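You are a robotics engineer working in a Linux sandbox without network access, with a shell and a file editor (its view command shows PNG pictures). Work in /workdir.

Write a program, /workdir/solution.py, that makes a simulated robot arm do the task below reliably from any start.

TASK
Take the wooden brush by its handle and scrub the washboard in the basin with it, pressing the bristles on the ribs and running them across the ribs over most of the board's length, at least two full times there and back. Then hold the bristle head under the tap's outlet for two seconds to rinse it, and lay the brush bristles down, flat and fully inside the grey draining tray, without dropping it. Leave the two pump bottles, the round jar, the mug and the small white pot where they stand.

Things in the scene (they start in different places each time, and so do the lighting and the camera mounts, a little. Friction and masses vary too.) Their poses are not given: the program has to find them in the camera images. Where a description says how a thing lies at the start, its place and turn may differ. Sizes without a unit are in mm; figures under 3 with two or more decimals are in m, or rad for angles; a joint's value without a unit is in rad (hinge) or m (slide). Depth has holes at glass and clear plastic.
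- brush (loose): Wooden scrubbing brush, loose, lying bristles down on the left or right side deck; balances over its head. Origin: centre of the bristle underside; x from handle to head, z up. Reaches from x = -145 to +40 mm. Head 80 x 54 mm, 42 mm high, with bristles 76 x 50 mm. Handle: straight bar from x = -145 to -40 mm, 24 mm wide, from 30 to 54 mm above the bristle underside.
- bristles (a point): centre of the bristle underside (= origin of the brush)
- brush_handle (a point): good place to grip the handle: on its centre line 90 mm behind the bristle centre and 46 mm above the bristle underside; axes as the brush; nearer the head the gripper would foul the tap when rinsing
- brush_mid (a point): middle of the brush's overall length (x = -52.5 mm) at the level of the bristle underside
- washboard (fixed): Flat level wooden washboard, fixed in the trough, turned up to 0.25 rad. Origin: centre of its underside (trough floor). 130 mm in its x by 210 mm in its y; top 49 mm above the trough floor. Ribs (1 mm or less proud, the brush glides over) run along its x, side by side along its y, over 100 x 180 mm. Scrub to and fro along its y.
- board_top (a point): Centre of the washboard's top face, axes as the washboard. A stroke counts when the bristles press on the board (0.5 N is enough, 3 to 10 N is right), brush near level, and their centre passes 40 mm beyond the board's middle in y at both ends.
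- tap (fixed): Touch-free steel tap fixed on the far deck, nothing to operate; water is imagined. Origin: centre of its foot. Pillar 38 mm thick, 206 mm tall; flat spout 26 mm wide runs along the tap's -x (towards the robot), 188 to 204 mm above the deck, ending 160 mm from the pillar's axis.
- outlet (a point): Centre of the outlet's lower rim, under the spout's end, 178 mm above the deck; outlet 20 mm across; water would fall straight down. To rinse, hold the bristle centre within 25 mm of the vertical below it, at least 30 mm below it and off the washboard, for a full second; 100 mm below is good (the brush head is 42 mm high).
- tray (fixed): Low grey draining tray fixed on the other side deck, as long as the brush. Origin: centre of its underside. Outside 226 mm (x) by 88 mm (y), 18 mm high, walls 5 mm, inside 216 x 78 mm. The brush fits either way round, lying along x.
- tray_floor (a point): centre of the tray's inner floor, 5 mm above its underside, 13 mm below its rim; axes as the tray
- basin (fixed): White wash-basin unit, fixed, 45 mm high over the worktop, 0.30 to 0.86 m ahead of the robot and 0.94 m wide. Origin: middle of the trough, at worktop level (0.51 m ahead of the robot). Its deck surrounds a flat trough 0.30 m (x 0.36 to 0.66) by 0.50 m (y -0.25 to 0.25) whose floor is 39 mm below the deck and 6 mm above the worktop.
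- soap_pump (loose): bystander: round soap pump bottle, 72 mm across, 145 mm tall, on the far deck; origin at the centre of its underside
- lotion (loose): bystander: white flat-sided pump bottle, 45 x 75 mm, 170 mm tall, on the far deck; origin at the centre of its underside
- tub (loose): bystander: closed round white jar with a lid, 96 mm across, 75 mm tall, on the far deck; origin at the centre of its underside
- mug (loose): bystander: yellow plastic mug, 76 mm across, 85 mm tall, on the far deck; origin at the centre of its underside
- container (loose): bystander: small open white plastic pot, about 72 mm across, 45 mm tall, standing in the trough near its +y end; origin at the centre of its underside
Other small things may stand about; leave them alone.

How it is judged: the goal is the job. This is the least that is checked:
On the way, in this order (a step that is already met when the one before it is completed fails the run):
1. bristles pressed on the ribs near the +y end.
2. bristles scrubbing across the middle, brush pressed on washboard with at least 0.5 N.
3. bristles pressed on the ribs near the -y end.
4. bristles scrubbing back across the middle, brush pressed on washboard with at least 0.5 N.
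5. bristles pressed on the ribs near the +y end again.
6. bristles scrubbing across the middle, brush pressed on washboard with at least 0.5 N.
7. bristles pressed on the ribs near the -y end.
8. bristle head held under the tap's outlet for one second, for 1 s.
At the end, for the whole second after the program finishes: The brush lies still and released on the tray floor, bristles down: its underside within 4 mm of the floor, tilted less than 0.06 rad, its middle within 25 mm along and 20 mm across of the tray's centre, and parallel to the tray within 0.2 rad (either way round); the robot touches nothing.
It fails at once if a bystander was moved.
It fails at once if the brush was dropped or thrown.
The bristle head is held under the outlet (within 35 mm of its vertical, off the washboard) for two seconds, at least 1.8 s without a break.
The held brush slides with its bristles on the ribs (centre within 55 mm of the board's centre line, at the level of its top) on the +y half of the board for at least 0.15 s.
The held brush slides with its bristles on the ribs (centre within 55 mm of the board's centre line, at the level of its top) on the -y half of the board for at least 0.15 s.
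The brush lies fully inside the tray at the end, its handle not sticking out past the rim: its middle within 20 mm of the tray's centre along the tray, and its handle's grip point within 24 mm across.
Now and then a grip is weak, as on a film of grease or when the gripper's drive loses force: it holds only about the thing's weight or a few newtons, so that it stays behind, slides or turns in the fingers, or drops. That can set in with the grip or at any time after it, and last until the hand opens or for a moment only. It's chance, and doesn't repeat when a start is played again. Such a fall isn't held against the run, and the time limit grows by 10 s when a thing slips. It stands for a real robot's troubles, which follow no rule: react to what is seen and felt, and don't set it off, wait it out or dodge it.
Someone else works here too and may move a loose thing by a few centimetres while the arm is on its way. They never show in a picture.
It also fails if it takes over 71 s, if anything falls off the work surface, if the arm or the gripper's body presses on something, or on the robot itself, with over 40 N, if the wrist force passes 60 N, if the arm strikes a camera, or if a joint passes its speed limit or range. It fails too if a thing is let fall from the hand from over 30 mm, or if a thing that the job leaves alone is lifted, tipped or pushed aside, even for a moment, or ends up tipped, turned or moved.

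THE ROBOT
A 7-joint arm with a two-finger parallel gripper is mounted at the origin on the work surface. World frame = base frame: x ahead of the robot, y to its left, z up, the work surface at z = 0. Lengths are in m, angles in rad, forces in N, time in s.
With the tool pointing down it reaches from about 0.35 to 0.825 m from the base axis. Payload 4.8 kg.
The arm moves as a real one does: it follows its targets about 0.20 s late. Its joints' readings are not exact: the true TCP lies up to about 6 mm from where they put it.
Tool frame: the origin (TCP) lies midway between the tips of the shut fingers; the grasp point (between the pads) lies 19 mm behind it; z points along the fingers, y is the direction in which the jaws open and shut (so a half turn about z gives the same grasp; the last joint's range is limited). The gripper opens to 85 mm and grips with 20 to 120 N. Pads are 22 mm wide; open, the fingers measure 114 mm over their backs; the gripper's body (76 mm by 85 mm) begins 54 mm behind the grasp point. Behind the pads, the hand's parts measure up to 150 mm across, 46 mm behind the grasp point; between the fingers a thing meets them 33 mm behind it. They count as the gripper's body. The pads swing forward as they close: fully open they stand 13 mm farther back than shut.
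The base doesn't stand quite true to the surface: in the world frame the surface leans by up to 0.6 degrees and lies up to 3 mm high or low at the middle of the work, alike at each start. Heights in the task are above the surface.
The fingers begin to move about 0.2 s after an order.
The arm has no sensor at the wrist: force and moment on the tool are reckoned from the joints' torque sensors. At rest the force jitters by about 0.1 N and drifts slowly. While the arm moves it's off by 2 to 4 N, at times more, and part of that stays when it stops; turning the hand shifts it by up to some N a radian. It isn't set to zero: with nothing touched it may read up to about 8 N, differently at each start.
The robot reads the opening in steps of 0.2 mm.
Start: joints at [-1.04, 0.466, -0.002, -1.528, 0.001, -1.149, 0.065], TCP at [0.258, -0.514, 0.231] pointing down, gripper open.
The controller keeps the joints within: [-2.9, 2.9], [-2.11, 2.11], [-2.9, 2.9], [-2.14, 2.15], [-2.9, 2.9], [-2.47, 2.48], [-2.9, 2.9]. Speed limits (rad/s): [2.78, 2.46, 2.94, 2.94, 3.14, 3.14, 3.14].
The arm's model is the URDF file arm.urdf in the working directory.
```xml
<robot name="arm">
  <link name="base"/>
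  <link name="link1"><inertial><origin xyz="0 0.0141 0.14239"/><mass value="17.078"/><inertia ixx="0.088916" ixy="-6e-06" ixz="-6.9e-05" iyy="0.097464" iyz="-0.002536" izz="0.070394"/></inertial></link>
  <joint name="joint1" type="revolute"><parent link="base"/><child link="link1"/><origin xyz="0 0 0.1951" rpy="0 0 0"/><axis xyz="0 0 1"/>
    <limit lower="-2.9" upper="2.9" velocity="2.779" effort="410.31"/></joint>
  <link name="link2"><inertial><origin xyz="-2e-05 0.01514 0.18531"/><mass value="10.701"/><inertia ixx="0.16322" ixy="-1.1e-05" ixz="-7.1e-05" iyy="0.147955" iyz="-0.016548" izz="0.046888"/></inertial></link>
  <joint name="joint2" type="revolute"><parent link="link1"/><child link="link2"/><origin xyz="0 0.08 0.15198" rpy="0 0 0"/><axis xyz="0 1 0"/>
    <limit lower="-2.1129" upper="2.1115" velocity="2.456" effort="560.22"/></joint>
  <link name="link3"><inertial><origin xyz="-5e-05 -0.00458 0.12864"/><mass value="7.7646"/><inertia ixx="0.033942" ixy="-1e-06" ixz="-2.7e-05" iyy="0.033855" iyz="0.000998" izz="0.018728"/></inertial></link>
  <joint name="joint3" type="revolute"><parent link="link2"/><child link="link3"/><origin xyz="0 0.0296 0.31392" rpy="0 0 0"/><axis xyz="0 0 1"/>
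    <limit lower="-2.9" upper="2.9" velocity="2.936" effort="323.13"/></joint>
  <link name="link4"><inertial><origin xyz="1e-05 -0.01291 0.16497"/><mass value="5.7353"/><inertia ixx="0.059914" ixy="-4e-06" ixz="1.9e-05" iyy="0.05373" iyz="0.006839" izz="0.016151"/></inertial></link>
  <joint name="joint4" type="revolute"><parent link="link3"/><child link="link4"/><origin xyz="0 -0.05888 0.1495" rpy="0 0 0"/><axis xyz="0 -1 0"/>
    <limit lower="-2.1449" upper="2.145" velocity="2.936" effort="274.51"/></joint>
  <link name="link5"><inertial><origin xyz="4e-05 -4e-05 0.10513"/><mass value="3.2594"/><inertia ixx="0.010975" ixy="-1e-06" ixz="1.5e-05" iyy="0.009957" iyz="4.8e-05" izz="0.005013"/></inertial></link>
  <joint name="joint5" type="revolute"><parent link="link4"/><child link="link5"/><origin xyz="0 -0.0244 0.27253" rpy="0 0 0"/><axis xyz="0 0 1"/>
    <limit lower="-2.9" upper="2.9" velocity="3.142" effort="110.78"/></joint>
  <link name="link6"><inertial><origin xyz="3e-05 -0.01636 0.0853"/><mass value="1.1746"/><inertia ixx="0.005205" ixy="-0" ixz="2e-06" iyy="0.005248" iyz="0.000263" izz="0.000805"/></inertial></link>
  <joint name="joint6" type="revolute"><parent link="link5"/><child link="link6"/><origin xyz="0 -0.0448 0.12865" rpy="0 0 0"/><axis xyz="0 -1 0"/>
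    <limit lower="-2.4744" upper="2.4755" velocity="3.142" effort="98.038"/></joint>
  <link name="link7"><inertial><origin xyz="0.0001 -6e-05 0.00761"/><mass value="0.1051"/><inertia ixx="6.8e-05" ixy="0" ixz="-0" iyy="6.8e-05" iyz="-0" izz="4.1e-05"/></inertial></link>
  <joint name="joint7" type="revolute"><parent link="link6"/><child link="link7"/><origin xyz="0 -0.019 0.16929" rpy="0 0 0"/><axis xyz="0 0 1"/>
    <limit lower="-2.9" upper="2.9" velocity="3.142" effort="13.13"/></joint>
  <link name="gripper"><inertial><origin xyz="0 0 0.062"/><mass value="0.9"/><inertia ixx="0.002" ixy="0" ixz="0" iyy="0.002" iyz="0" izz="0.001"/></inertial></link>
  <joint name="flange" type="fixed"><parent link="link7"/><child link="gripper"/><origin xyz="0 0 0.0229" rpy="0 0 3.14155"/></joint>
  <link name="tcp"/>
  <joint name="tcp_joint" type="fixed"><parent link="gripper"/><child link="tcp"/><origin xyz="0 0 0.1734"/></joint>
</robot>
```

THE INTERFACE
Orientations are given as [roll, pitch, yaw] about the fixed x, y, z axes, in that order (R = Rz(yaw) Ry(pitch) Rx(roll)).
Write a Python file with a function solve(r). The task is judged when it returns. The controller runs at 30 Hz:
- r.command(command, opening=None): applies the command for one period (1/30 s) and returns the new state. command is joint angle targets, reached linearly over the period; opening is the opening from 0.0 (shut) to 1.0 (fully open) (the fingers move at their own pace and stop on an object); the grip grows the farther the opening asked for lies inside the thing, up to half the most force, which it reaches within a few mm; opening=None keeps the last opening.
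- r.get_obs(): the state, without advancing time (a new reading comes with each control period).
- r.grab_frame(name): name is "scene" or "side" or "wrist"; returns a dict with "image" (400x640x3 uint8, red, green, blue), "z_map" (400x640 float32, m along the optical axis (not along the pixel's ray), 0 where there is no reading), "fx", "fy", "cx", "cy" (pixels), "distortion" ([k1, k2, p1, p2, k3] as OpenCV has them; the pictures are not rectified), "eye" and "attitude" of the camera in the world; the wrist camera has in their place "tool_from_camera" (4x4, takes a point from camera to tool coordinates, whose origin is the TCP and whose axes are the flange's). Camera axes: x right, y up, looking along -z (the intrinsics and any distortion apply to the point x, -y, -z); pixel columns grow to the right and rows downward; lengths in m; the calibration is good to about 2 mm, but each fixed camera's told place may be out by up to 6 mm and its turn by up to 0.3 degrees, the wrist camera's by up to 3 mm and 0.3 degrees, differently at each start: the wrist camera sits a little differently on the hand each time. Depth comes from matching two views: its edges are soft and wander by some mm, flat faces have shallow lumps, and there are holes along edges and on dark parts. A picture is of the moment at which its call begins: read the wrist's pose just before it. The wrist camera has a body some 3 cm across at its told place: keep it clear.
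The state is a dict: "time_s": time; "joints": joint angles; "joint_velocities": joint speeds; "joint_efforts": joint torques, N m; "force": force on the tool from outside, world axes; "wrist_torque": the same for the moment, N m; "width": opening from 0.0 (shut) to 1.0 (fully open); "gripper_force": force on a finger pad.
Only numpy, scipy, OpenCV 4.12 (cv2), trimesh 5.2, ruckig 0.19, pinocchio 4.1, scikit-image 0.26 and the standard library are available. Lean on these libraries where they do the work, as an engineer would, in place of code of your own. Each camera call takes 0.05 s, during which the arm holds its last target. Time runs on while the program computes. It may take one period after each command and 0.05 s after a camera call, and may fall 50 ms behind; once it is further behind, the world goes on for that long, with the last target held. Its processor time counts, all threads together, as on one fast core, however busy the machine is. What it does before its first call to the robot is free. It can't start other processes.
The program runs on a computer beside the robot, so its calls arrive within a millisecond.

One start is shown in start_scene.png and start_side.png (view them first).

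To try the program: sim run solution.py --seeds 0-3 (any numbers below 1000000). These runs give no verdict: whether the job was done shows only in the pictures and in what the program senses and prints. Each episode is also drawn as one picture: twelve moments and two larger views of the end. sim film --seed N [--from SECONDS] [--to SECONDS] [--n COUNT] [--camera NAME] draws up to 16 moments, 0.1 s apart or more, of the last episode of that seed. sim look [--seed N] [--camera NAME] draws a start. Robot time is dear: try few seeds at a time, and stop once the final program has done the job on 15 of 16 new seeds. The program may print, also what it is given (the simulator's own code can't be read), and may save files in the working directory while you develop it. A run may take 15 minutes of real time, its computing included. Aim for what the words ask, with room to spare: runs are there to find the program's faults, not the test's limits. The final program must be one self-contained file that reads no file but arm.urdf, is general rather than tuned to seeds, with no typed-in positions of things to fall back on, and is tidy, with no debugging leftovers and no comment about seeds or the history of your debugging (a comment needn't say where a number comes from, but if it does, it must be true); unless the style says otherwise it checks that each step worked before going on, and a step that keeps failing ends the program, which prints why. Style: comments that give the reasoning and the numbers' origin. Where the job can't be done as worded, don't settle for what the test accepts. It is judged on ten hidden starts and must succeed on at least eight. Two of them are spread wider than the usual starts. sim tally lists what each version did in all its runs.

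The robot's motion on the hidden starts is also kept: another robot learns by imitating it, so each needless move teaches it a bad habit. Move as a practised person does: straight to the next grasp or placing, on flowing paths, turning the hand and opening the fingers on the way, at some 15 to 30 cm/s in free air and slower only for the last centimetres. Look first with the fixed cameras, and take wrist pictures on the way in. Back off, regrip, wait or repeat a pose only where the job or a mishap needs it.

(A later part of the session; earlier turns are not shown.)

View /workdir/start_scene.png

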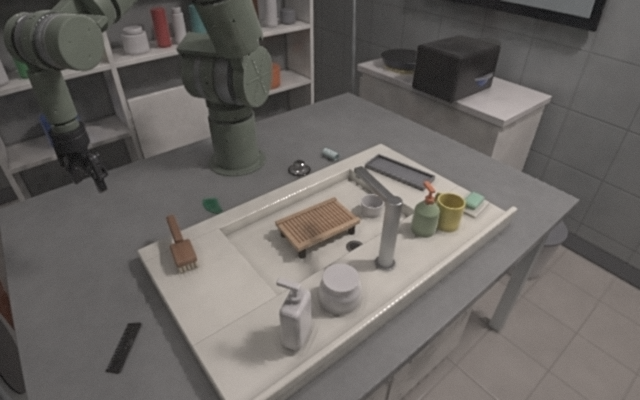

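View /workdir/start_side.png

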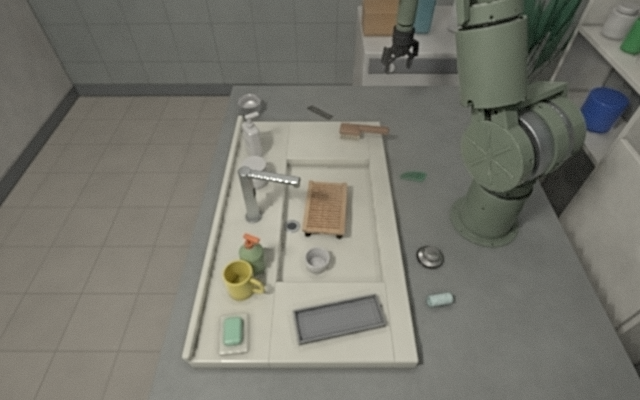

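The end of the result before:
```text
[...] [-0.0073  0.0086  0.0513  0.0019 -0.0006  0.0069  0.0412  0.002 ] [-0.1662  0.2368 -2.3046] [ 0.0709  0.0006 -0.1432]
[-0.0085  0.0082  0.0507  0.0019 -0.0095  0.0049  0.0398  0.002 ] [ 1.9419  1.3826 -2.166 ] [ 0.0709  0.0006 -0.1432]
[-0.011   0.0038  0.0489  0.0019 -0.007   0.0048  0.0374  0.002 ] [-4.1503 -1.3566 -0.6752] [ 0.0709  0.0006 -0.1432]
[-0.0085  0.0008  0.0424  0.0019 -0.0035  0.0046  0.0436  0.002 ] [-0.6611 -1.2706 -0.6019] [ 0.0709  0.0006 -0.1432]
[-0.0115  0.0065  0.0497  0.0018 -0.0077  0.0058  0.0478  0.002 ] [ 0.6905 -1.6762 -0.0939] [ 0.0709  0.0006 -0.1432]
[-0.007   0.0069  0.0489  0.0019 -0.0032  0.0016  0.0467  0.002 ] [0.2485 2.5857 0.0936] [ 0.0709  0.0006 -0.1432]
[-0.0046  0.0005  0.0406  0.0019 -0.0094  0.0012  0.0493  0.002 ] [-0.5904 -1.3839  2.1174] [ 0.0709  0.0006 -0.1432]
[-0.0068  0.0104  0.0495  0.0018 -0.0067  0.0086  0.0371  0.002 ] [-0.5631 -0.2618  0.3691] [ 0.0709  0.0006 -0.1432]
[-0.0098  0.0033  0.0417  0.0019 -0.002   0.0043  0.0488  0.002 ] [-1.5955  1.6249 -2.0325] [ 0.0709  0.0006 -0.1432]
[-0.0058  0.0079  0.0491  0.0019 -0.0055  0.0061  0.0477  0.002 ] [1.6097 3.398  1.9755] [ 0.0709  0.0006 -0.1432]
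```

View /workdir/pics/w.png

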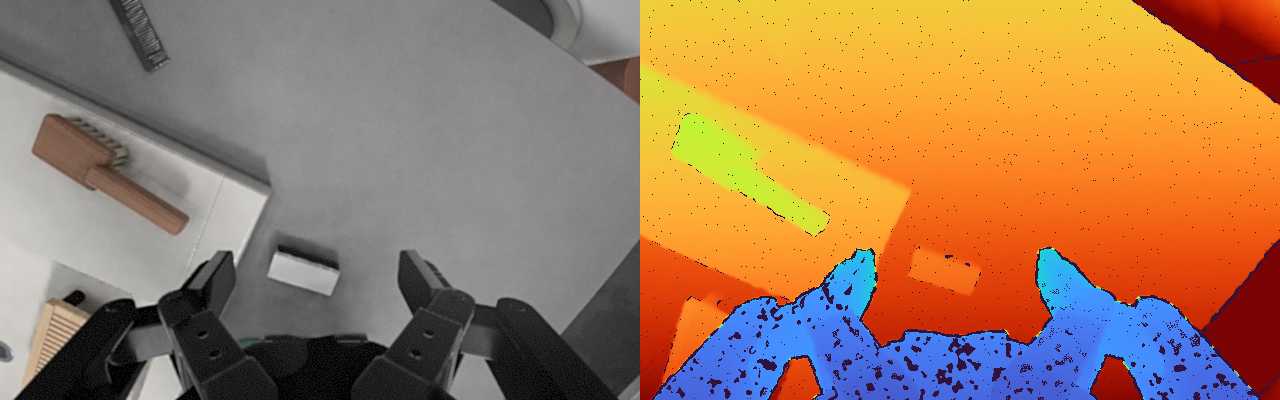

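```bash
cd /workdir; cat > dev/k2.py <<'E'
import pinocchio as pin,numpy as np,pickle,cv2,glob
from scipy.optimize import minimize
from viz import *
np.set_printoptions(precision=3,suppress=True,linewidth=150)
m=pin.buildModelFromUrdf('arm.urdf');d=m.createData();f=m.getFrameId('tcp')
def fk(q):
    pin.framesForwardKinematics(m,d,q);return d.oMf[f].homogeneous.copy()
for z in(.082,.15,.23):
  for q3 in(-1.2,-.8,-.4,0,.4,.8,1.2):
    def g(x):
        return fk(np.array([0,x[0],q3,-2.1,x[1],x[2],0]))
    from scipy.optimize import fsolve
    x=fsolve(lambda x:[g(x)[2,3]-z,g(x)[0,2],g(x)[1,2]],[.3,0,-.8])
    print(z,q3,x,np.hypot(*g(x)[:2,3]))
ds=[pickle.load(open(x,'rb')) for x in sorted(glob.glob('data/cap_*.pkl'))]
for c in ds:
    P,k=cloud(c['side']);I=c['side']['image'].astype(float)
    wood=(I[...,0]>1.25*I[...,2])&(I[...,0]>1.12*I[...,1])&k
    s=P[wood];s=s[(abs(s[:,0]-.51)<.15)&(abs(s[:,1])<.24)&(s[:,2]<.08)&(s[:,2]>.035)]
    r=cv2.minAreaRect(s[:,:2].astype(np.float32))
    s=P[k];s=s[(s[:,2]>.225)&(s[:,2]<.27)&(s[:,0]>.45)&(s[:,0]<.85)&(abs(s[:,1])<.2)]
    print(np.array(r[0]),np.array(r[1]),round(r[2]),'tap',s[s[:,0].argmin()],s[s[:,0].argmax()],len(s))
E
python dev/k2.py
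```

```text
0.082 -1.2 [ 1.001  1.192 -1.005] 0.29029630670057827
0.082 -0.8 [ 0.641  0.728 -0.701] 0.3221782238549884
0.082 -0.4 [ 0.476  0.312 -0.621] 0.3709055775025594
0.082 0 [ 0.412  0.    -0.63 ] 0.4234255755384103
0.082 0.4 [ 0.407 -0.248 -0.679] 0.47399104581352797
0.082 0.8 [ 0.459 -0.475 -0.768] 0.5187341496895931
0.082 1.2 [ 0.6   -0.713 -0.936] 0.5540187726246889
0.15 -1.2 [ 0.701  0.837 -0.943] 0.2755649730173894
0.15 -0.8 [ 0.404  0.406 -0.795] 0.3131681518723711
0.15 -0.4 [ 0.289  0.158 -0.781] 0.3555298698080534
0.15 0 [ 0.246 -0.    -0.795] 0.4012428915507842
0.15 0.4 [ 0.243 -0.129 -0.821] 0.44723504920492674
0.15 0.8 [ 0.277 -0.261 -0.863] 0.489593394033193
0.15 1.2 [ 0.374 -0.434 -0.947] 0.5253547822653487
0.23 -1.2 [ 0.176  0.197 -0.986] 0.26201648913404546
0.23 -0.8 [ 0.065  0.056 -0.997] 0.2835472921670919
0.23 -0.4 [ 0.042  0.02  -1.003] 0.31571141049255635
0.23 0 [ 0.035 -0.    -1.006] 0.3572593707939941
0.23 0.4 [ 0.035 -0.016 -1.01 ] 0.4007497816684019
0.23 0.8 [ 0.04  -0.034 -1.014] 0.4402068745410913
0.23 1.2 [ 0.059 -0.064 -1.021] 0.4718358847049491
[ 0.469 -0.092] [0.219 0.131] 85 tap [ 0.571 -0.087  0.239] [ 0.739 -0.127  0.231] 360
[0.508 0.049] [0.444 0.176] 71 tap [0.564 0.068 0.237] [0.739 0.043 0.227] 477
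[ 0.543 -0.1  ] [0.13  0.221] 9 tap [0.601 0.015 0.228] [0.769 0.03  0.235] 448
[ 0.563 -0.036] [0.132 0.216] 10 tap [ 0.599 -0.011  0.235] [0.771 0.001 0.229] 386
[0.536 0.048] [0.363 0.154] 78 tap [0.599 0.032 0.235] [0.77  0.058 0.227] 434
[ 0.472 -0.018] [0.129 0.214] 15 tap [0.56  0.075 0.228] [0.728 0.068 0.228] 452
[ 0.501 -0.012] [0.219 0.125] 83 tap [0.575 0.028 0.244] [0.744 0.043 0.232] 510
[ 0.501 -0.103] [0.233 0.134] 77 tap [0.605 0.109 0.245] [0.776 0.048 0.23 ] 476
[ 0.535 -0.091] [0.227 0.128] 80 tap [0.6   0.07  0.238] [0.768 0.026 0.231] 466
[ 0.532 -0.071] [0.131 0.221] 6 tap [0.621 0.001 0.235] [ 0.79  -0.036  0.232] 356
[ 0.535 -0.031] [0.133 0.223] 6 tap [ 0.593 -0.041  0.239] [ 0.762 -0.045  0.238] 427
[ 0.518 -0.009] [0.122 0.227] 3 tap [0.576 0.079 0.243] [0.753 0.043 0.233] 491
```

```bash
cd /workdir; cat > dev/c.py <<'E'
import numpy as np,pickle,cv2,glob
from viz import *
ds=[pickle.load(open(x,'rb')) for x in sorted(glob.glob('data/cap_*.pkl'))]
t=[]
for c in ds:
  for n in('scene','side'):
    P,k=cloud(c[n]);I=c[n]['image'].astype(float)+1
    k&=(P[...,0]>.2)&(P[...,0]<.86)&(abs(P[...,1])<.5)&(P[...,2]<.25)
    a=np.log(I[...,0]/I[...,1]);b=np.log(I[...,1]/I[...,2])
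    im=np.zeros((200,300,3),np.uint8)
    for g in range(0,10,2):
        im[int(199-(g*.1+.1)*160)]=60; im[:,int((g*.1+.1)*300)-1]=60
    j=np.clip((a[k]+.1)*300,0,299).astype(int);i=np.clip(199-(b[k]+.1)*160,0,199).astype(int)
    col=np.where((abs(P[k][:,1])<.22)[:,None]&(P[k][:,:1]<.66),[[0,255,0]],np.where(P[k][:,:1]<.6,[[0,0,255]],[[255,255,0]]))
    im[i,j]=col;t.append(im)
cv2.imwrite('pics/c.png',np.vstack([np.hstack(t[i:i+6]) for i in range(0,24,6)]))
w=ds[0]['wrist']['image'][90:260,0:240,::-1];s=ds[0]['scene']['image'][90:260,0:240,::-1]
cv2.imwrite('pics/z.png',cv2.resize(np.hstack([w,s]),None,fx=4,fy=4,interpolation=cv2.INTER_CUBIC))
E
python dev/c.py
```

View /workdir/pics/c.png

View /workdir/pics/z.png

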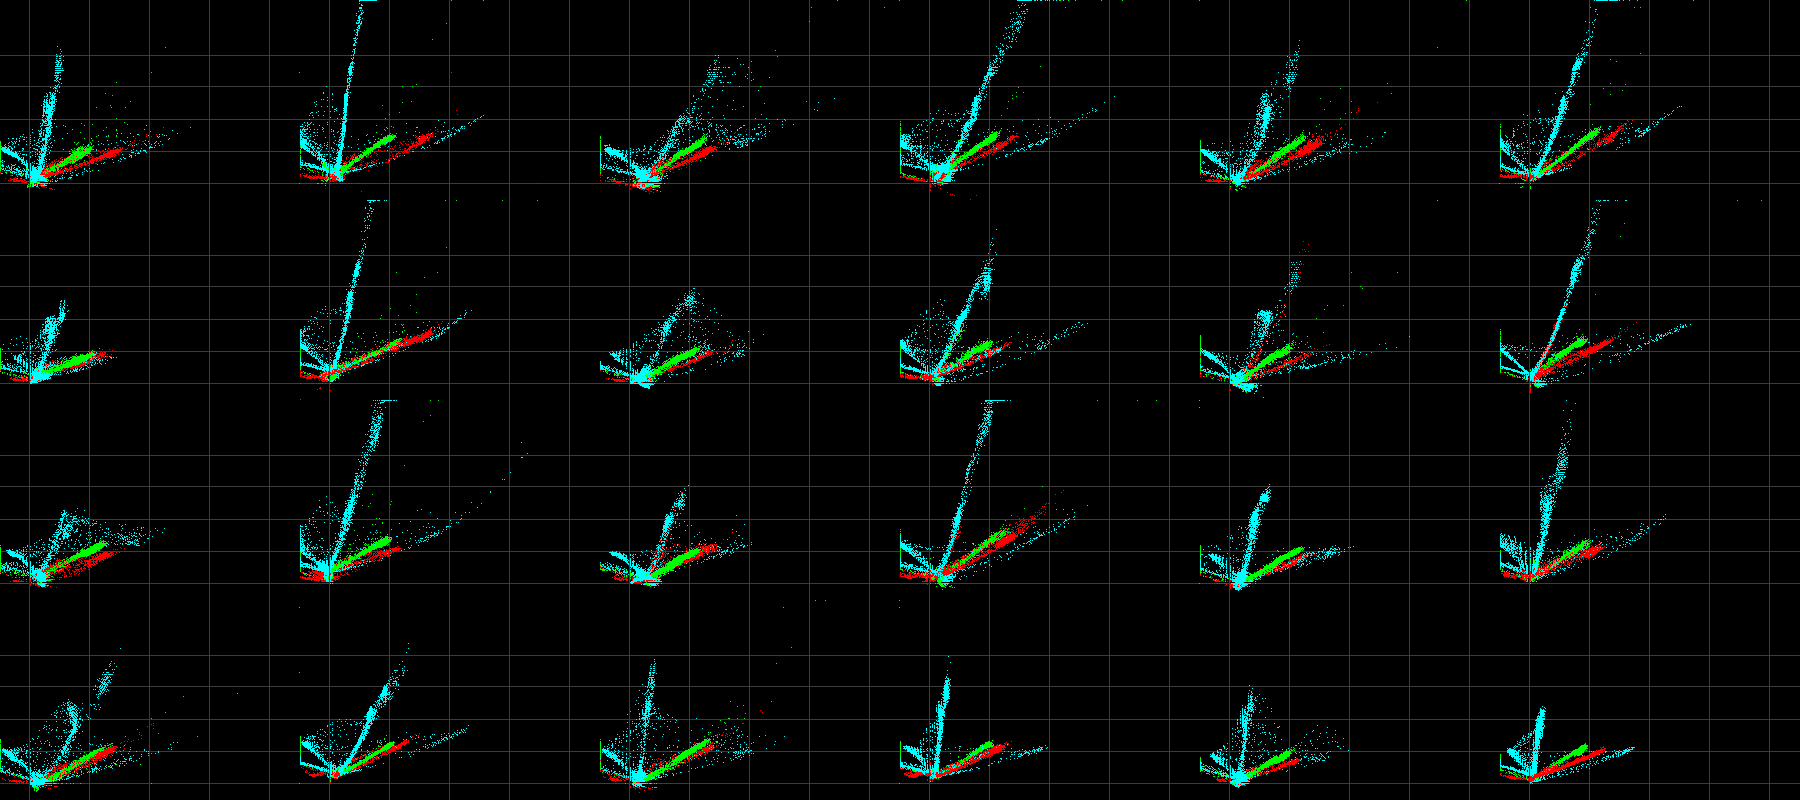

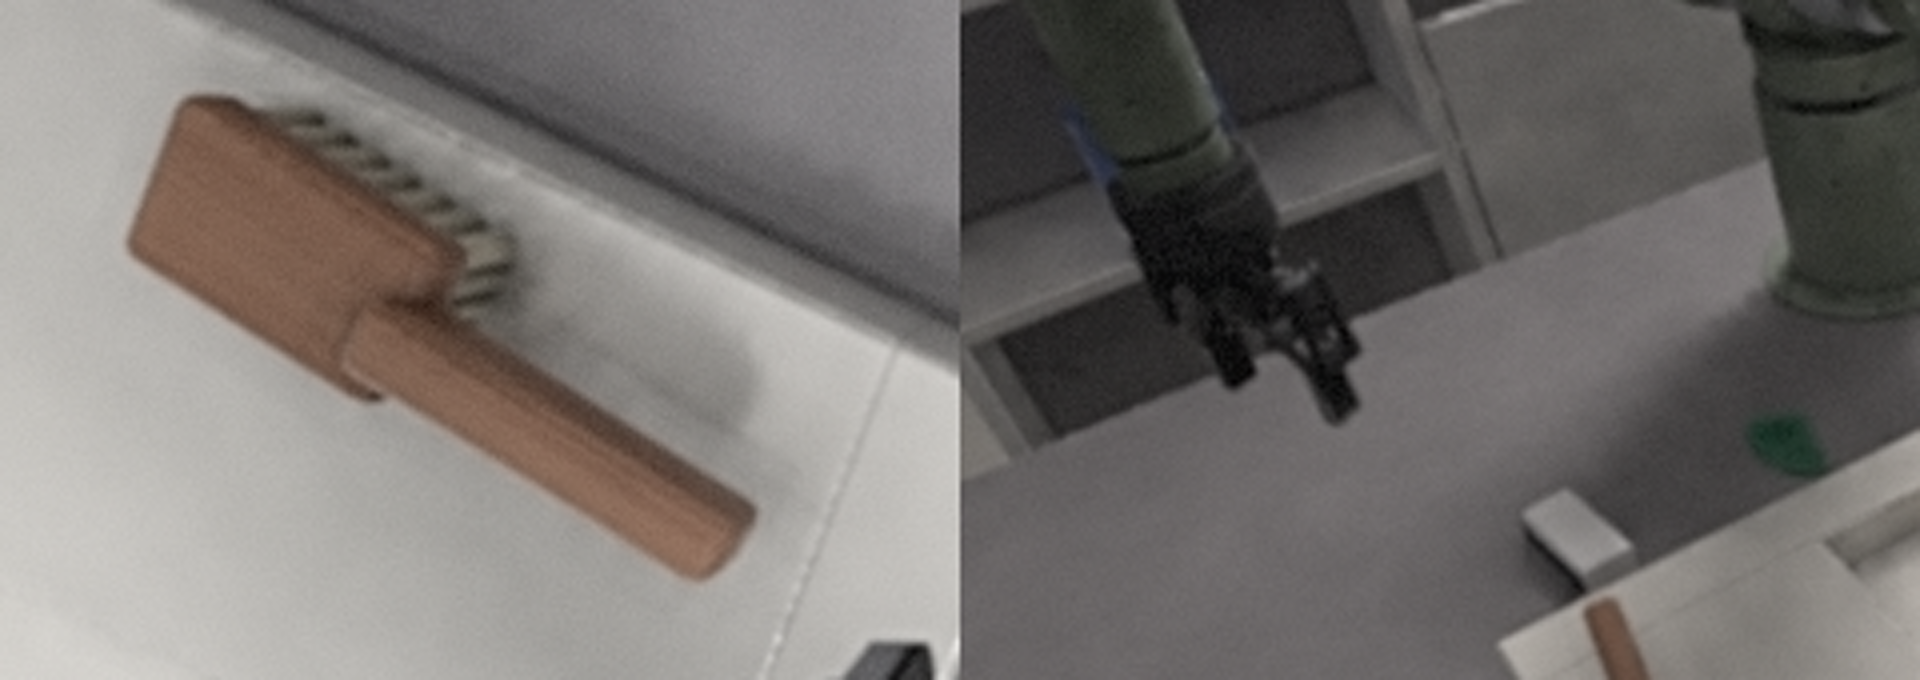

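```bash
cd /workdir; cat > dev/p1.py <<'E'
import cv2
import numpy as np
import pinocchio as pin
from scipy.optimize import least_squares
from scipy.spatial import cKDTree
from scipy.spatial.transform import Rotation

cv2.setNumThreads(1)

# ---- Sizes from the task description (m). "h" is a height above the basin's deck. ----
DECK_Z = 0.045
BASIN_X, BASIN_HALF_Y = (0.30, 0.86), 0.47
TROUGH_X, TROUGH_HALF_Y = (0.36, 0.66), 0.25
TROUGH_FLOOR_H = -0.039
BOARD_SIZE, BOARD_TOP_H = (0.130, 0.210), TROUGH_FLOOR_H + 0.049
TRAY_SIZE, TRAY_RIM_H, TRAY_FLOOR_H = (0.226, 0.088), 0.018, 0.005
SPOUT_LENGTH, SPOUT_WIDTH, SPOUT_TOP_H, PILLAR_RADIUS = 0.160, 0.026, 0.204, 0.019
OUTLET_REACH, OUTLET_H = SPOUT_LENGTH - 0.010, 0.178     # 20 mm outlet under the spout's end
BRUSH_MID = np.array([-0.0525, 0.0, 0.0])
# The brush's wooden parts as boxes (centre, half size). The bristles' length is not given:
# in the wrist pictures they make up about half of the head's 42 mm.
BRUSH_BOXES = [(np.array([0.0, 0.0, 0.032]), np.array([0.040, 0.027, 0.010])),
               (np.array([-0.0925, 0.0, 0.042]), np.array([0.0525, 0.012, 0.012]))]
CELL = 0.002                                             # of the top-down maps


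class Failure(Exception):
    """A step that could not be done; the message says why."""


def pose(xyz, rpy=(0.0, 0.0, 0.0)):
    return pin.SE3(pin.rpy.rpyToMatrix(*map(float, rpy)), np.array(xyz, float)).homogeneous


def rpy_of(T):
    return pin.rpy.matrixToRpy(T[:3, :3])


def apply(T, points):
    return np.asarray(points) @ T[:3, :3].T + T[:3, 3]


def wrap(angle):
    return (angle + np.pi) % (2 * np.pi) - np.pi


# ------------------------------------------ Seeing ------------------------------------------

class View:
    """One colour and depth picture, with the camera's pose and the deck's plane as it sees it."""

    def __init__(self, frame, tool=None):
        camera = (pose(frame["eye"], frame["attitude"]) if tool is None
                  else tool @ frame["tool_from_camera"])
        self.tool = tool
        self.camera = camera @ np.diag([1.0, -1.0, -1.0, 1.0])      # to OpenCV's camera axes
        self.K = np.array([[frame["fx"], 0, frame["cx"]], [0, frame["fy"], frame["cy"]], [0, 0, 1]])
        self.distortion = np.asarray(frame["distortion"], float)
        self.rgb, self.depth = frame["image"], frame["z_map"]
        self.deck = None                                            # z = deck . (x, y, 1)

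    def points(self, step, wood_only=False):
        """World points of every step-th pixel, less those smeared across a depth edge."""
        depth = np.ascontiguousarray(self.depth[::step, ::step])
        square = np.ones((3, 3), np.uint8)
        spread = cv2.dilate(depth, square) - cv2.erode(np.where(depth > 0, depth, 9.0), square)
        # Six pixel widths of depth across three pixels is a face seen at over 70 degrees.
        keep = (depth > 0) & (spread < 0.004 + 6 * step * depth / self.K[0, 0])
        if wood_only:
            keep &= is_wood(self.rgb[::step, ::step])
        rows, cols = np.nonzero(keep)
        if not len(rows):
            return np.zeros((0, 3))
        pixels = step * np.stack([cols, rows], -1).astype(np.float32)
        rays = cv2.undistortPoints(pixels[:, None], self.K, self.distortion)[:, 0]
        return apply(self.camera, np.c_[rays, np.ones(len(rays))] * depth[keep][:, None])

    def height(self, points):
        return points[:, 2] - points[:, :2] @ self.deck[:2] - self.deck[2]

    def fit_deck(self, points):
        """Each camera's told pose is some mm out, so heights are taken from its own deck plane."""
        x, y, z = points.T
        on_deck = ((x > BASIN_X[0]) & (x < BASIN_X[1]) & (abs(y) < BASIN_HALF_Y)
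                   & ((x > TROUGH_X[1]) | (abs(y) > TROUGH_HALF_Y)) & (abs(z - DECK_Z) < 0.025))
        if on_deck.sum() < 100:
            raise Failure("the basin's deck is not in view")
        A, z = np.c_[x, y, np.ones(len(x))][on_deck], z[on_deck]
        self.deck = np.array([0.0, 0.0, np.median(z)])
        for band in (0.010, 0.006, 0.004, 0.004):                   # depth lumps are about 2 mm
            near = abs(z - A @ self.deck) < band
            self.deck = np.linalg.lstsq(A[near], z[near], rcond=None)[0]

    def slice(self, area, h):
        """The picture projected on the level h over area = (x0, x1, y0, y1); columns run along x.

        Returns the colours and how far above that level the seen surface lies (nan: no reading).
        """
        x0, x1, y0, y1 = area
        size = (round((x1 - x0) / CELL) + 1, round((y1 - y0) / CELL) + 1)
        grid = np.array([[CELL, 0, x0], [0, CELL, y0], [0, 0, 1.0]])
        world = np.vstack([grid[:2], (self.deck + [0, 0, h]) @ grid, grid[2]])
        H = (np.linalg.inv(self.camera) @ world)[:3]                # cell -> camera coordinates
        u, v = cv2.initUndistortRectifyMap(self.K, self.distortion, np.linalg.inv(H), np.eye(3),
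                                           size, cv2.CV_32FC1)
        seen = cv2.remap(self.depth, u, v, cv2.INTER_NEAREST)
        level = H[2, 0] * np.arange(size[0]) + H[2, 1] * np.arange(size[1])[:, None] + H[2, 2]
        above = (1 - seen / level) * (self.height(self.camera[None, :3, 3])[0] - h)
        return cv2.remap(self.rgb, u, v, cv2.INTER_LINEAR), np.where(seen > 0, above, np.nan)


def is_wood(rgb):
    """Measured log(R/G): wood 0.17 to 0.4, deck under 0.08. The mug lacks blue far more."""
    r, g, b = np.moveaxis(np.log(rgb.astype(np.float32) + 4), -1, 0)
    return (r - g > 0.12) & (g - b < 1.5 * (r - g)) & (g > np.log(24))


def box_distance(points, half):
    """Signed distance to a box about the origin, in any number of dimensions."""
    d = np.abs(points) - half
    return np.linalg.norm(np.maximum(d, 0), axis=-1) + np.minimum(d.max(axis=-1), 0)


def match(evidence, area, weight, radius, yaws):
    """Place (x, y, yaw) where a template best fits a top-down map, and the fit's score (1: ideal).

    weight(points) gives the template in the thing's own frame; it is zero beyond radius.
    """
    n = round(radius / CELL)
    cells = CELL * np.stack(np.meshgrid(np.arange(-n, n + 1), np.arange(-n, n + 1)), -1)
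    template = weight(cells).astype(np.float32)
    evidence = evidence.astype(np.float32)

    def fit(yaw):
        turn = cv2.getRotationMatrix2D((n, n), -np.degrees(yaw), 1.0)
        scores = cv2.filter2D(evidence, -1, cv2.warpAffine(template, turn, template.shape),
                              borderType=cv2.BORDER_CONSTANT)
        _, score, _, (col, row) = cv2.minMaxLoc(scores)
        return score, area[0] + CELL * col, area[2] + CELL * row, yaw

    best, step = max(map(fit, yaws)), yaws[1] - yaws[0]
    while step > 0.012:
        step /= 2
        best = max(best, fit(best[3] - step), fit(best[3] + step))
    return np.array(best[1:]), best[0] / np.abs(template).sum()


def rectangle(size, inside, band):
    """Template of a rectangle: its edge band counts for it, the band around it against it."""
    def weight(cells):
        d = box_distance(cells, np.array(size) / 2)
        return np.where(d < -band, inside, np.clip(-d / CELL, -1, 1) * (d < band))
    return weight, np.hypot(*size) / 2 + band


def find_board(views):
    area = (*TROUGH_X, -TROUGH_HALF_Y, TROUGH_HALF_Y)
    evidence = 0.0
    for view in views:
        # 5 mm under the top, so that the board's sides widen its outline evenly.
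        rgb, above = view.slice(area, BOARD_TOP_H - 0.005)
        evidence += np.where(above > 0.03, 0.0, np.where(is_wood(rgb), 1.0, -1.0)) / len(views)
    return match(evidence, area, *rectangle(BOARD_SIZE, 0.3, 0.012), np.arange(-0.45, 0.46, 0.15))


def find_tray(views, area, yaws):
    """The tray is darker than the white deck. Glare can whiten its floor but not its walls."""
    evidence = 0.0
    wider_than_tray = np.ones((round(1.4 * TRAY_SIZE[1] / CELL),) * 2, np.uint8)
    for view in views:
        # Only the tray's footprint looks dark both at the level of its foot and of its rim.
        levels = []
        for h in (0.0, TRAY_RIM_H):
            rgb, above = view.slice(area, h)
            hidden, off_deck = ~rgb.any(-1) | (above + h > 0.032), above + h < -0.015
            shade = np.log(cv2.cvtColor(rgb, cv2.COLOR_RGB2GRAY).astype(np.float32) + 4)
            deck = cv2.morphologyEx(np.where(hidden, 0, shade), cv2.MORPH_CLOSE, wider_than_tray)
            dark = np.clip((deck - shade - 0.35) / 0.2, -1, 1)      # the tray is 0.5 to 1 darker
            hidden |= cv2.morphologyEx(np.isnan(above).astype(np.uint8), cv2.MORPH_OPEN,
                                       np.ones((5, 5), np.uint8)) > 0
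            levels.append(np.where(hidden, 0.0, np.where(off_deck, -1.0, dark)))
        evidence += np.minimum(*levels) / len(views)
    return match(evidence, area, *rectangle(TRAY_SIZE, 0.15, 0.008), yaws)


def find_tap(views):
    """The spout and the pillar's cap are the only things 0.2 m above the deck."""
    area = (TROUGH_X[0] + 0.08, BASIN_X[1], -TROUGH_HALF_Y, TROUGH_HALF_Y)
    evidence = 0.0
    for view in views:
        above = view.slice(area, SPOUT_TOP_H - 0.006)[1]
        evidence += np.where(abs(above) < 0.025, 1.0, np.where(above < 0, -1.0, 0.0)) / len(views)
    middle = np.array([(SPOUT_LENGTH - PILLAR_RADIUS) / 2, 0.0])    # pillar's axis from the middle

    def weight(cells):
        d = np.minimum(box_distance(cells - middle + [SPOUT_LENGTH / 2, 0],
                                    np.array([SPOUT_LENGTH, SPOUT_WIDTH]) / 2),
                       np.linalg.norm(cells - middle, axis=-1) - PILLAR_RADIUS)
        return np.clip(-d / 0.006, -1, 1) * (d < 0.014)

    (x, y, yaw), score = match(evidence, area, weight, 0.11, np.arange(-0.7, 0.71, 0.1))
    return np.array([x + middle[0] * np.cos(yaw), y + middle[0] * np.sin(yaw), yaw]), score


def brush_distance(points):
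    """Signed distance from points in the brush's frame to its wood."""
    return np.minimum(*(box_distance(points - centre, half) for centre, half in BRUSH_BOXES))


def fit_brush(points, guess, free, noise):
    """Move the brush from guess onto wood points, along the free ones of its own x y z r p y.

    Returns the pose and the share of the points that lie on it.
    """
    local = apply(np.linalg.inv(guess), points[::max(1, len(points) // 250)]) - BRUSH_MID

    def shift(values):
        six = np.zeros(6)
        six[free] = values
        return pose(six[:3], six[3:] * 10)                          # turns scaled by a 0.1 m lever

    def residuals(values):
        T = shift(values)
        # The faint pull to the guess settles directions that the points leave open.
        return np.r_[brush_distance((local - T[:3, 3]) @ T[:3, :3] + BRUSH_MID), 0.1 * values]

    fit = least_squares(residuals, np.zeros(len(free)), loss="soft_l1", f_scale=noise,
                        x_scale=0.01, ftol=1e-3, max_nfev=15)
    found = guess @ pose(BRUSH_MID) @ shift(fit.x) @ pose(-BRUSH_MID)
    return found, np.mean(abs(fit.fun[:len(local)]) < 2.5 * noise)


def largest_cluster(points, gap=0.008):
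    if not len(points):
        return points
    cells = ((points[:, :2] - points[:, :2].min(0)) / gap).astype(int)
    grid = np.zeros(cells.max(0) + 1, np.uint8)
    grid[tuple(cells.T)] = 1
    labels = cv2.connectedComponents(cv2.dilate(grid, np.ones((2, 2), np.uint8)))[1][tuple(cells.T)]
    return points[labels == np.bincount(labels).argmax()]


def brush_guesses(points):
    """Level brush poses along the points' long axis, one for each way round."""
    centre = points.mean(0)
    axis = np.linalg.eigh(np.cov(points[:, :2].T))[1][:, -1]
    along = (points - centre)[:, :2] @ axis
    centre[:2] += axis * np.percentile(along, [1, 99]).mean()
    centre[2] = np.median(points[:, 2]) - 0.044
    yaw = np.arctan2(axis[1], axis[0])
    return [pose(centre, (0, 0, a)) @ pose(-BRUSH_MID) for a in (yaw, wrap(yaw + np.pi))]
E
cat > dev/t1.py <<'E'
from p1 import *
import pickle,glob,time
np.set_printoptions(precision=3,suppress=True,linewidth=170)
ims=[]
def draw(v,im,T,pts,col):
    P=apply(np.linalg.inv(v.camera),apply(T,pts))
    p=cv2.projectPoints(P,np.zeros(3),np.zeros(3),v.K,v.distortion)[0][:,0]
    cv2.polylines(im,[(p*16).astype(np.int32)],True,col,1,cv2.LINE_AA,4)
def rect(x0,x1,y,z):return np.array([[x0,-y,z],[x1,-y,z],[x1,y,z],[x0,y,z]])
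if __name__=='__main__':
  for f in sorted(glob.glob('data/cap_*.pkl')):
    c=pickle.load(open(f,'rb'));t=time.process_time()
    vs=[View(c[n]) for n in('scene','side')]
    for v in vs:v.fit_deck(v.points(3))
    W=[]
    for v in vs:
        p=v.points(1,True);h=v.height(p);W.append(np.c_[p[:,:2],h+.045][(h>.018)&(h<.07)&(abs(p[:,1])>.22)&(abs(p[:,1])<.55)&(p[:,0]>.15)&(p[:,0]<.8)])
    w=largest_cluster(np.vstack(W))
    fits=[fit_brush(w,g,[0,1,2,5],.003) for g in brush_guesses(w)]
    B,sb=max(fits,key=lambda x:x[1])
    ar=(.26,.8,.21,.51) if B[1,3]<0 else (.26,.8,-.51,-.21)
    ya=np.arange(-.6,.61,.1)
    b=find_board(vs);tr=find_tray(vs,ar,ya);tp=find_tap(vs);t=time.process_time()-t
    print(f[-6:-4],'%.2f'%t,'brush',B[:3,3],'%.2f'%rpy_of(B)[2],len(w),np.array([x[1] for x in fits]),*[str(x[0])+'%.2f'%x[1] for x in(b,tr,tp)])
    print('      diff',*[(lambda a,b:str(a[0]-b[0])+'%.2f %.2f'%(a[1],b[1]))(fn([vs[0]]),fn([vs[1]])) for fn in(find_board,lambda v:find_tray(v,ar,ya),find_tap)])
    v=vs[1];im=v.rgb[...,::-1].copy()
    for (p,_),r in((b,rect(-.065,.065,.105,.01)),(tr,rect(-.113,.113,.044,.018)),(tp,rect(-.16,.019,.013,.204))):
        draw(v,im,pose([*p[:2],v.deck@[*p[:2],1]],(0,0,p[2])),r,(0,255,0))
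    draw(v,im,B,rect(-.04,.04,.027,.042),(255,0,0));draw(v,im,B,rect(-.145,-.04,.012,.054),(255,0,0))
    ims.append(cv2.resize(im[90:390,170:450],None,fx=1.7,fy=1.7))
  cv2.imwrite('pics/t1.png',np.vstack([np.hstack(ims[i:i+4]) for i in range(0,12,4)]))
E
OMP_NUM_THREADS=1 python dev/t1.py
```

View /workdir/pics/t1.png

```text
00 0.22 brush [ 0.514 -0.427  0.046] -0.17 983 [0.68  0.957] [ 0.47  -0.086 -0.094]0.68 [ 0.594  0.292 -0.05 ]0.47 [ 0.722 -0.101 -0.1  ]0.52
      diff [0.006 0.002 0.019]0.80 0.60 [ 0.004  0.002 -0.006]0.24 0.72 [0.001 0.017 0.05 ]0.68 0.58
01 0.22 brush [ 0.479 -0.376  0.045] -0.25 1014 [0.693 0.988] [ 0.468 -0.046 -0.028]0.74 [ 0.57   0.39  -0.163]0.39 [ 0.718  0.052 -0.138]0.57
      diff [-0.006 -0.004 -0.028]0.69 0.88 [ 0.002 -0.01   0.   ]0.56 0.61 [-0.003  0.001  0.075]0.54 0.65
02 0.22 brush [ 0.509 -0.399  0.044] -0.21 1023 [0.801 0.992] [ 0.54  -0.098  0.159]0.69 [ 0.528  0.362 -0.238]0.54 [0.75  0.039 0.156]0.55
      diff [-0.006 -0.004  0.   ]0.82 0.61 [-0.004 -0.01  -0.006]0.71 0.74 [-0.011  0.007  0.125]0.55 0.59
03 0.22 brush [0.573 0.374 0.044] -0.00 1249 [0.76  0.981] [ 0.562 -0.034  0.169]0.88 [ 0.504 -0.32   0.112]0.54 [0.751 0.012 0.194]0.58
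      diff [ 0.    -0.004  0.009]0.87 0.93 [ 0.002 -0.006 -0.006]0.62 0.59 [-0.009  0.008  0.081]0.56 0.62
04 0.21 brush [0.61  0.341 0.046] 0.00 1141 [0.804 0.972] [ 0.522 -0.014 -0.   ]0.78 [ 0.598 -0.328 -0.156]0.38 [0.751 0.061 0.219]0.49
      diff [-0.012  0.002 -0.047]0.73 0.87 [-0.002  0.002  0.006]0.27 0.56 [-0.01   0.017  0.125]0.50 0.56
05 0.20 brush [0.408 0.323 0.045] 0.24 1008 [0.813 0.972] [ 0.468 -0.018  0.216]0.48 [ 0.578 -0.316  0.219]0.64 [ 0.71   0.069 -0.106]0.60
      diff [ 0.012  0.014 -0.019]0.79 0.27 [-0.004 -0.006 -0.006]0.70 0.67 [-0.01   0.002  0.006]0.63 0.61
06 0.21 brush [ 0.432 -0.326  0.043] -0.23 850 [0.785 0.965] [ 0.494 -0.01  -0.131]0.55 [0.456 0.332 0.162]0.27 [0.723 0.061 0.237]0.52
      diff [-0.02  -0.004 -0.038]0.75 0.43 [ 0.21  -0.122  0.325]0.03 0.79 [-0.004  0.004  0.112]0.49 0.59
07 0.21 brush [0.494 0.408 0.045] 0.02 1391 [0.695 0.996] [ 0.498 -0.098 -0.234]0.74 [ 0.444 -0.302 -0.081]0.17 [ 0.753  0.07  -0.2  ]0.54
      diff [-0.008 -0.002 -0.038]0.73 0.84 [ 0.002 -0.01   0.012]0.18 0.45 [-0.006 -0.006  0.025]0.59 0.61
08 0.21 brush [0.583 0.298 0.044] -0.04 1059 [0.811 0.985] [ 0.536 -0.082 -0.159]0.79 [ 0.514 -0.364 -0.063]0.52 [ 0.752  0.052 -0.138]0.56
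      diff [0.    0.004 0.   ]0.77 0.83 [0.012 0.    0.025]0.64 0.51 [0.006 0.004 0.   ]0.56 0.61
09 0.22 brush [ 0.469 -0.294  0.045] 0.32 997 [0.703 0.988] [ 0.532 -0.07   0.094]0.80 [0.558 0.308 0.044]0.22 [ 0.773 -0.034 -0.194]0.57
      diff [-0.006 -0.008 -0.019]0.77 0.93 [ 0.    -0.01  -0.006]0.32 0.49 [-0.003 -0.003  0.069]0.68 0.53
10 0.21 brush [0.579 0.383 0.045] -0.30 1308 [0.729 0.996] [ 0.534 -0.024  0.084]0.71 [ 0.572 -0.378 -0.188]0.38 [ 0.734 -0.029  0.106]0.53
      diff [-0.022 -0.008 -0.009]0.67 0.92 [-0.014 -0.01  -0.006]0.74 0.41 [-0.016 -0.006  0.031]0.59 0.60
11 0.21 brush [0.503 0.404 0.044] 0.12 1244 [0.736 0.994] [ 0.524 -0.01   0.028]0.72 [ 0.586 -0.32   0.169]0.29 [ 0.731  0.056 -0.175]0.53
      diff [ 0.006 -0.008  0.084]0.85 0.68 [ 0.004 -0.012 -0.006]0.50 0.32 [ 0.003 -0.005  0.069]0.54 0.62
```

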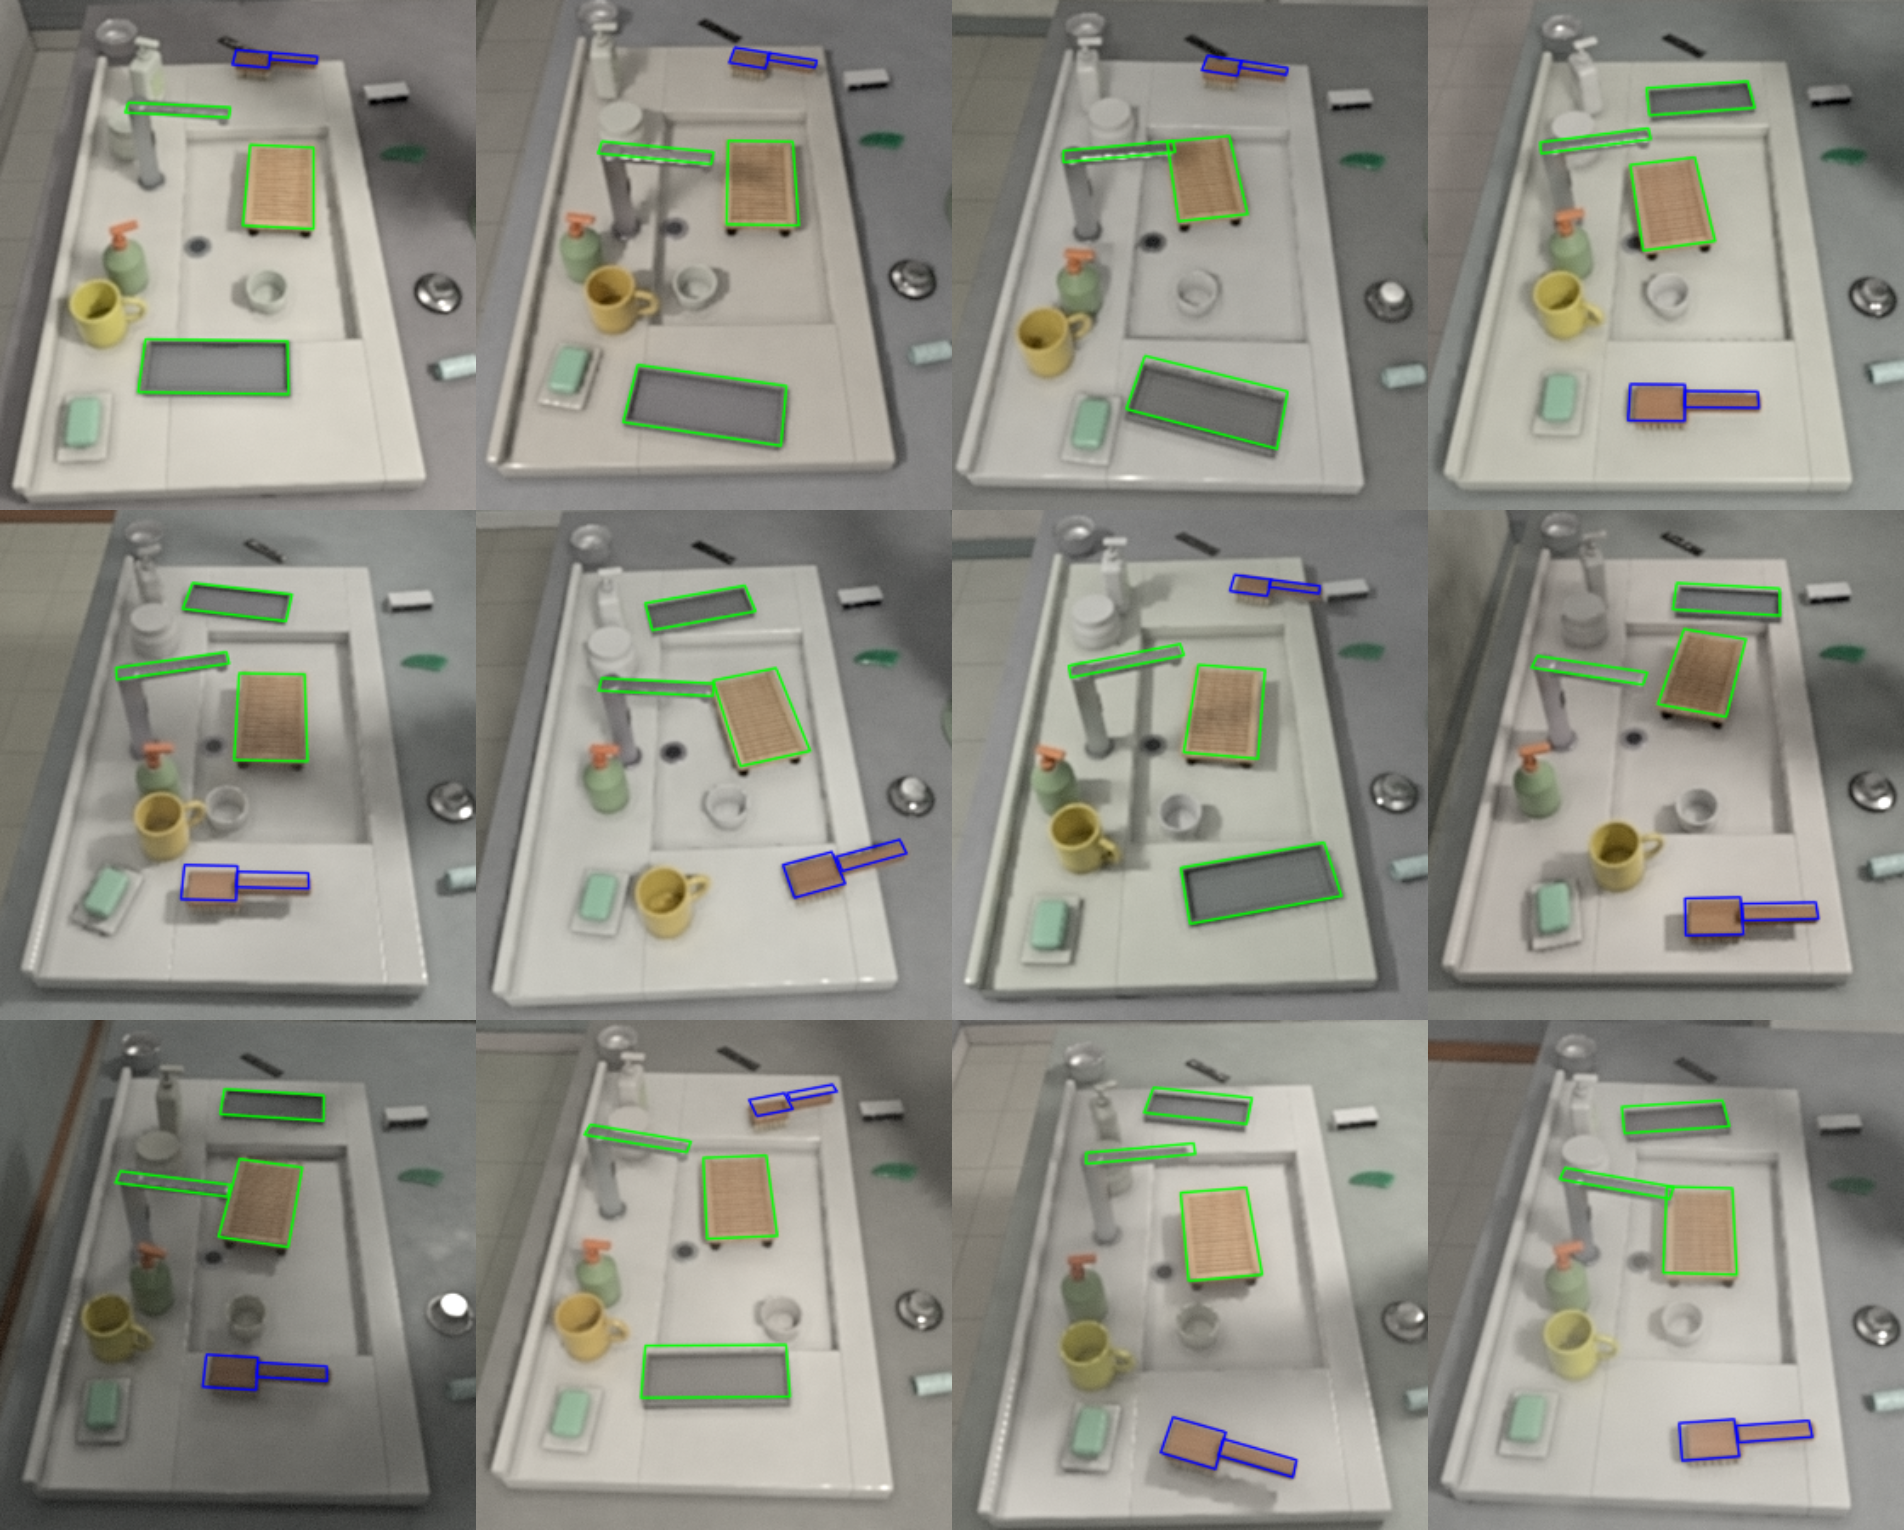

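```bash
cd /workdir; cat > dev/m1.py <<'E'
DT=1/30
HAND_TO_TOOL = pose((0, 0, -0.019), (np.pi, 0, 0))
class Arm:
    def __init__(self, r):
        self.r=r
        self.model=pin.buildModelFromUrdf("arm.urdf");self.data=self.model.createData();self.tcp=self.model.getFrameId("tcp")
        self.state=r.get_obs();self.q=np.array(self.state["joints"])
        T=self.hand();self.base=np.r_[T[:3,3],rpy_of(T),self.q[2]];self.goal=self.base.copy();self.legs=[];self.t=0;self.opening=1.
    def tool(self,q=None):
        pin.framesForwardKinematics(self.model,self.data,self.state["joints"] if q is None else q);return self.data.oMf[self.tcp].homogeneous
    def hand(self): return self.tool()@np.linalg.inv(HAND_TO_TOOL)
    def ik(self,x,q):
        G=pin.SE3(pose(x[:3],x[3:6])@HAND_TO_TOOL);q=q.copy();q[2]=x[6];fr=[0,1,3,4,5,6]
        for _ in range(10):
            e=pin.log6(pin.SE3(self.tool(q)).actInv(G)).vector
            if np.linalg.norm(e)<1e-5:break
            J=pin.computeFrameJacobian(self.model,self.data,q,self.tcp)[:,fr]
            q[fr]+=np.linalg.solve(J.T@J+1e-5*np.eye(6),J.T@e)
        return q
    def go(self,T,speed,ramp=.4,sw=None):
        g=np.r_[T[:3,3],rpy_of(T),self.goal[6] if sw is None else sw];d=g-self.goal
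        cr=max(np.linalg.norm(d[:3])/speed,abs(d[3:]).max()/1.0,ramp)
        st=max([self.t]+[s+c for s,c,_,_ in self.legs]);self.legs.append((st,cr,ramp,d));self.goal=g
    def left(self): return max([0]+[s+c+r-self.t for s,c,r,_ in self.legs])
    def step(self):
        self.t+=DT;x=self.base.copy()
        def F(t,r):
            u=np.clip(t/r,0,1);return r*(u**3-u**4/2)+max(t-r,0)
        for s,c,r,d in self.legs:x+=d*(F(self.t-s,r)-F(self.t-s-c,r))/c
        self.q=self.ik(x,self.q);self.state=self.r.command(self.q,self.opening)
    def run(self,until=0):
        while self.left()>until:self.step()
    def wait(self,t):
        for _ in range(round(t/DT)):self.step()
    def look(self):
        self.state=self.r.get_obs();T=self.tool();return View(self.r.grab_frame("wrist"),T)
def main(r):
    a=Arm(r)
    vs=[View(r.grab_frame(n)) for n in('scene','side')]
    for v in vs:v.fit_deck(v.points(3))
    deck=np.mean([v.deck for v in vs],0);W=[]
    for v in vs:
        p=v.points(1,True);h=v.height(p);W.append(np.c_[p[:,:2],h+p[:,:2]@deck[:2]+deck[2]][(h>.018)&(h<.07)&(abs(p[:,1])>.22)&(abs(p[:,1])<.55)&(p[:,0]>.15)&(p[:,0]<.8)])
    w=largest_cluster(np.vstack(W))
    B,sb=max([fit_brush(w,g,[0,1,2,5],.003) for g in brush_guesses(w)],key=lambda x:x[1])
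    ar=(.26,.8,.21,.51) if B[1,3]<0 else (.26,.8,-.51,-.21)
    b=find_board(vs)[0];tr=find_tray(vs,ar,np.arange(-.6,.61,.1))[0]
    G=pose((-.09,0,.044),(0,-.1,0));up=lambda z:pose((0,0,z))
    print(B[:3,3],rpy_of(B),b,tr)
    a.go(up(.08)@B@G,.25,sw=-.7);a.run(.5);a.look();a.run(.2);a.look();a.run();a.wait(.4)
    v=a.look();p=v.points(3,True);p=p[brush_distance(apply(np.linalg.inv(B),p))<.03]
    B,s=fit_brush(p,B,[0,1,2,5],.0015);print(B[:3,3],rpy_of(B),s)
    a.go(B@G,.15);a.run(.2);a.look();a.run();a.wait(.3);a.look();a.opening=0;a.wait(1.2);a.look()
    a.go(up(.05)@B@G,.15);a.run();a.wait(.6);a.look()
    Bd=pose([*b[:2],deck@[*b[:2],1]+.01],(0,0,b[2]))
    at=lambda y,z:Bd@pose((0,y,z))@G
    a.go(at(.065,.05),.25);a.run(.3);a.look();a.go(at(.065,.012),.12);a.run();a.wait(.5);a.look()
    f0=a.state['force'][2];z=.012
    while a.state['force'][2]-f0<3 and z>-.015:
        z-=.0005;a.go(at(.065,z),1,.05);a.wait(.1)
    a.wait(.6);a.look();print('z',z,a.state['force'][2]-f0)
    for y in(-.065,.065):
        a.go(at(y,z),.13,.4);a.run()
    a.wait(.5);a.look()
    a.go(at(.065,.015),.1);a.run();a.wait(.4);a.look()
    for y in(-.065,.065):
        a.go(at(y,.015),.13,.4);a.run()
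    a.go(at(.065,z+.002),.03);a.run();a.wait(.4)
    for k in range(10):
        z-=.0007;a.go(at(.065,z+.002),1,.05);a.wait(.4)
        if a.state['force'][2]-f0>13:break
    a.look();a.go(at(.065,.05),.1);a.run();a.wait(.3);a.look()
    Tr=pose([*tr[:2],deck@[*tr[:2],1]+.005],(0,0,tr[2]))@pose(-BRUSH_MID)
    a.go(up(.06)@Tr@G,.25)
    for u in(.9,.6,.3,0):a.run(u);a.look()
    a.wait(.4);a.look()
    a.go(up(.01)@Tr@G,.1);a.run();a.wait(.3);a.look()
E
cat > dev/rec.py <<'E'

class Rec:
    """development proxy: records everything"""
    def __init__(s,r):s.r=r;s.log=[];s.frames=[]
    def get_obs(s):return s.r.get_obs()
    def command(s,q,opening=None):
        o=s.r.command(q,opening);s.log.append((np.array(q),opening,o));return o
    def grab_frame(s,n):
        o=s.r.get_obs();f=s.r.grab_frame(n);s.frames.append((n,o,f));return f
def solve(r):
    import pickle,os
    R=Rec(r)
    try:main(R)
    finally:pickle.dump((R.log,R.frames),open('/workdir/data/exp.pkl','wb'))
E
cat dev/p1.py dev/m1.py dev/rec.py > dev/exp1.py; time sim run dev/exp1.py --seeds 1; ls pics
```

```text
seed 1: ran (28.1 s, 0.1 s of it while the program computed)
  peaks (forces smoothed over 0.04 s; joint_speed as a share of its limit): {'wrist_N': 27.93, 'joint_speed': 0.36}
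  printed:
    [ 0.51149611 -0.43826866  0.03775625] [ 0.          0.         -0.28282855] [ 0.47    -0.086   -0.09375] [ 0.594  0.292 -0.05 ]
    [ 0.51857351 -0.43683683  0.04556408] [ 0.          0.         -0.20745825] 1.0
    z 0.007999999999999997 27.400772323525516
seed 1 drawn, picture: /workdir/pics/film_13_1.png
1 run
all_scene.png
all_side.png
c.png
film_13_1.png
look_1.png
t1.png
top.png
w.png
z.png

real	0m34.783s
user	0m0.042s
sys	0m0.001s
```

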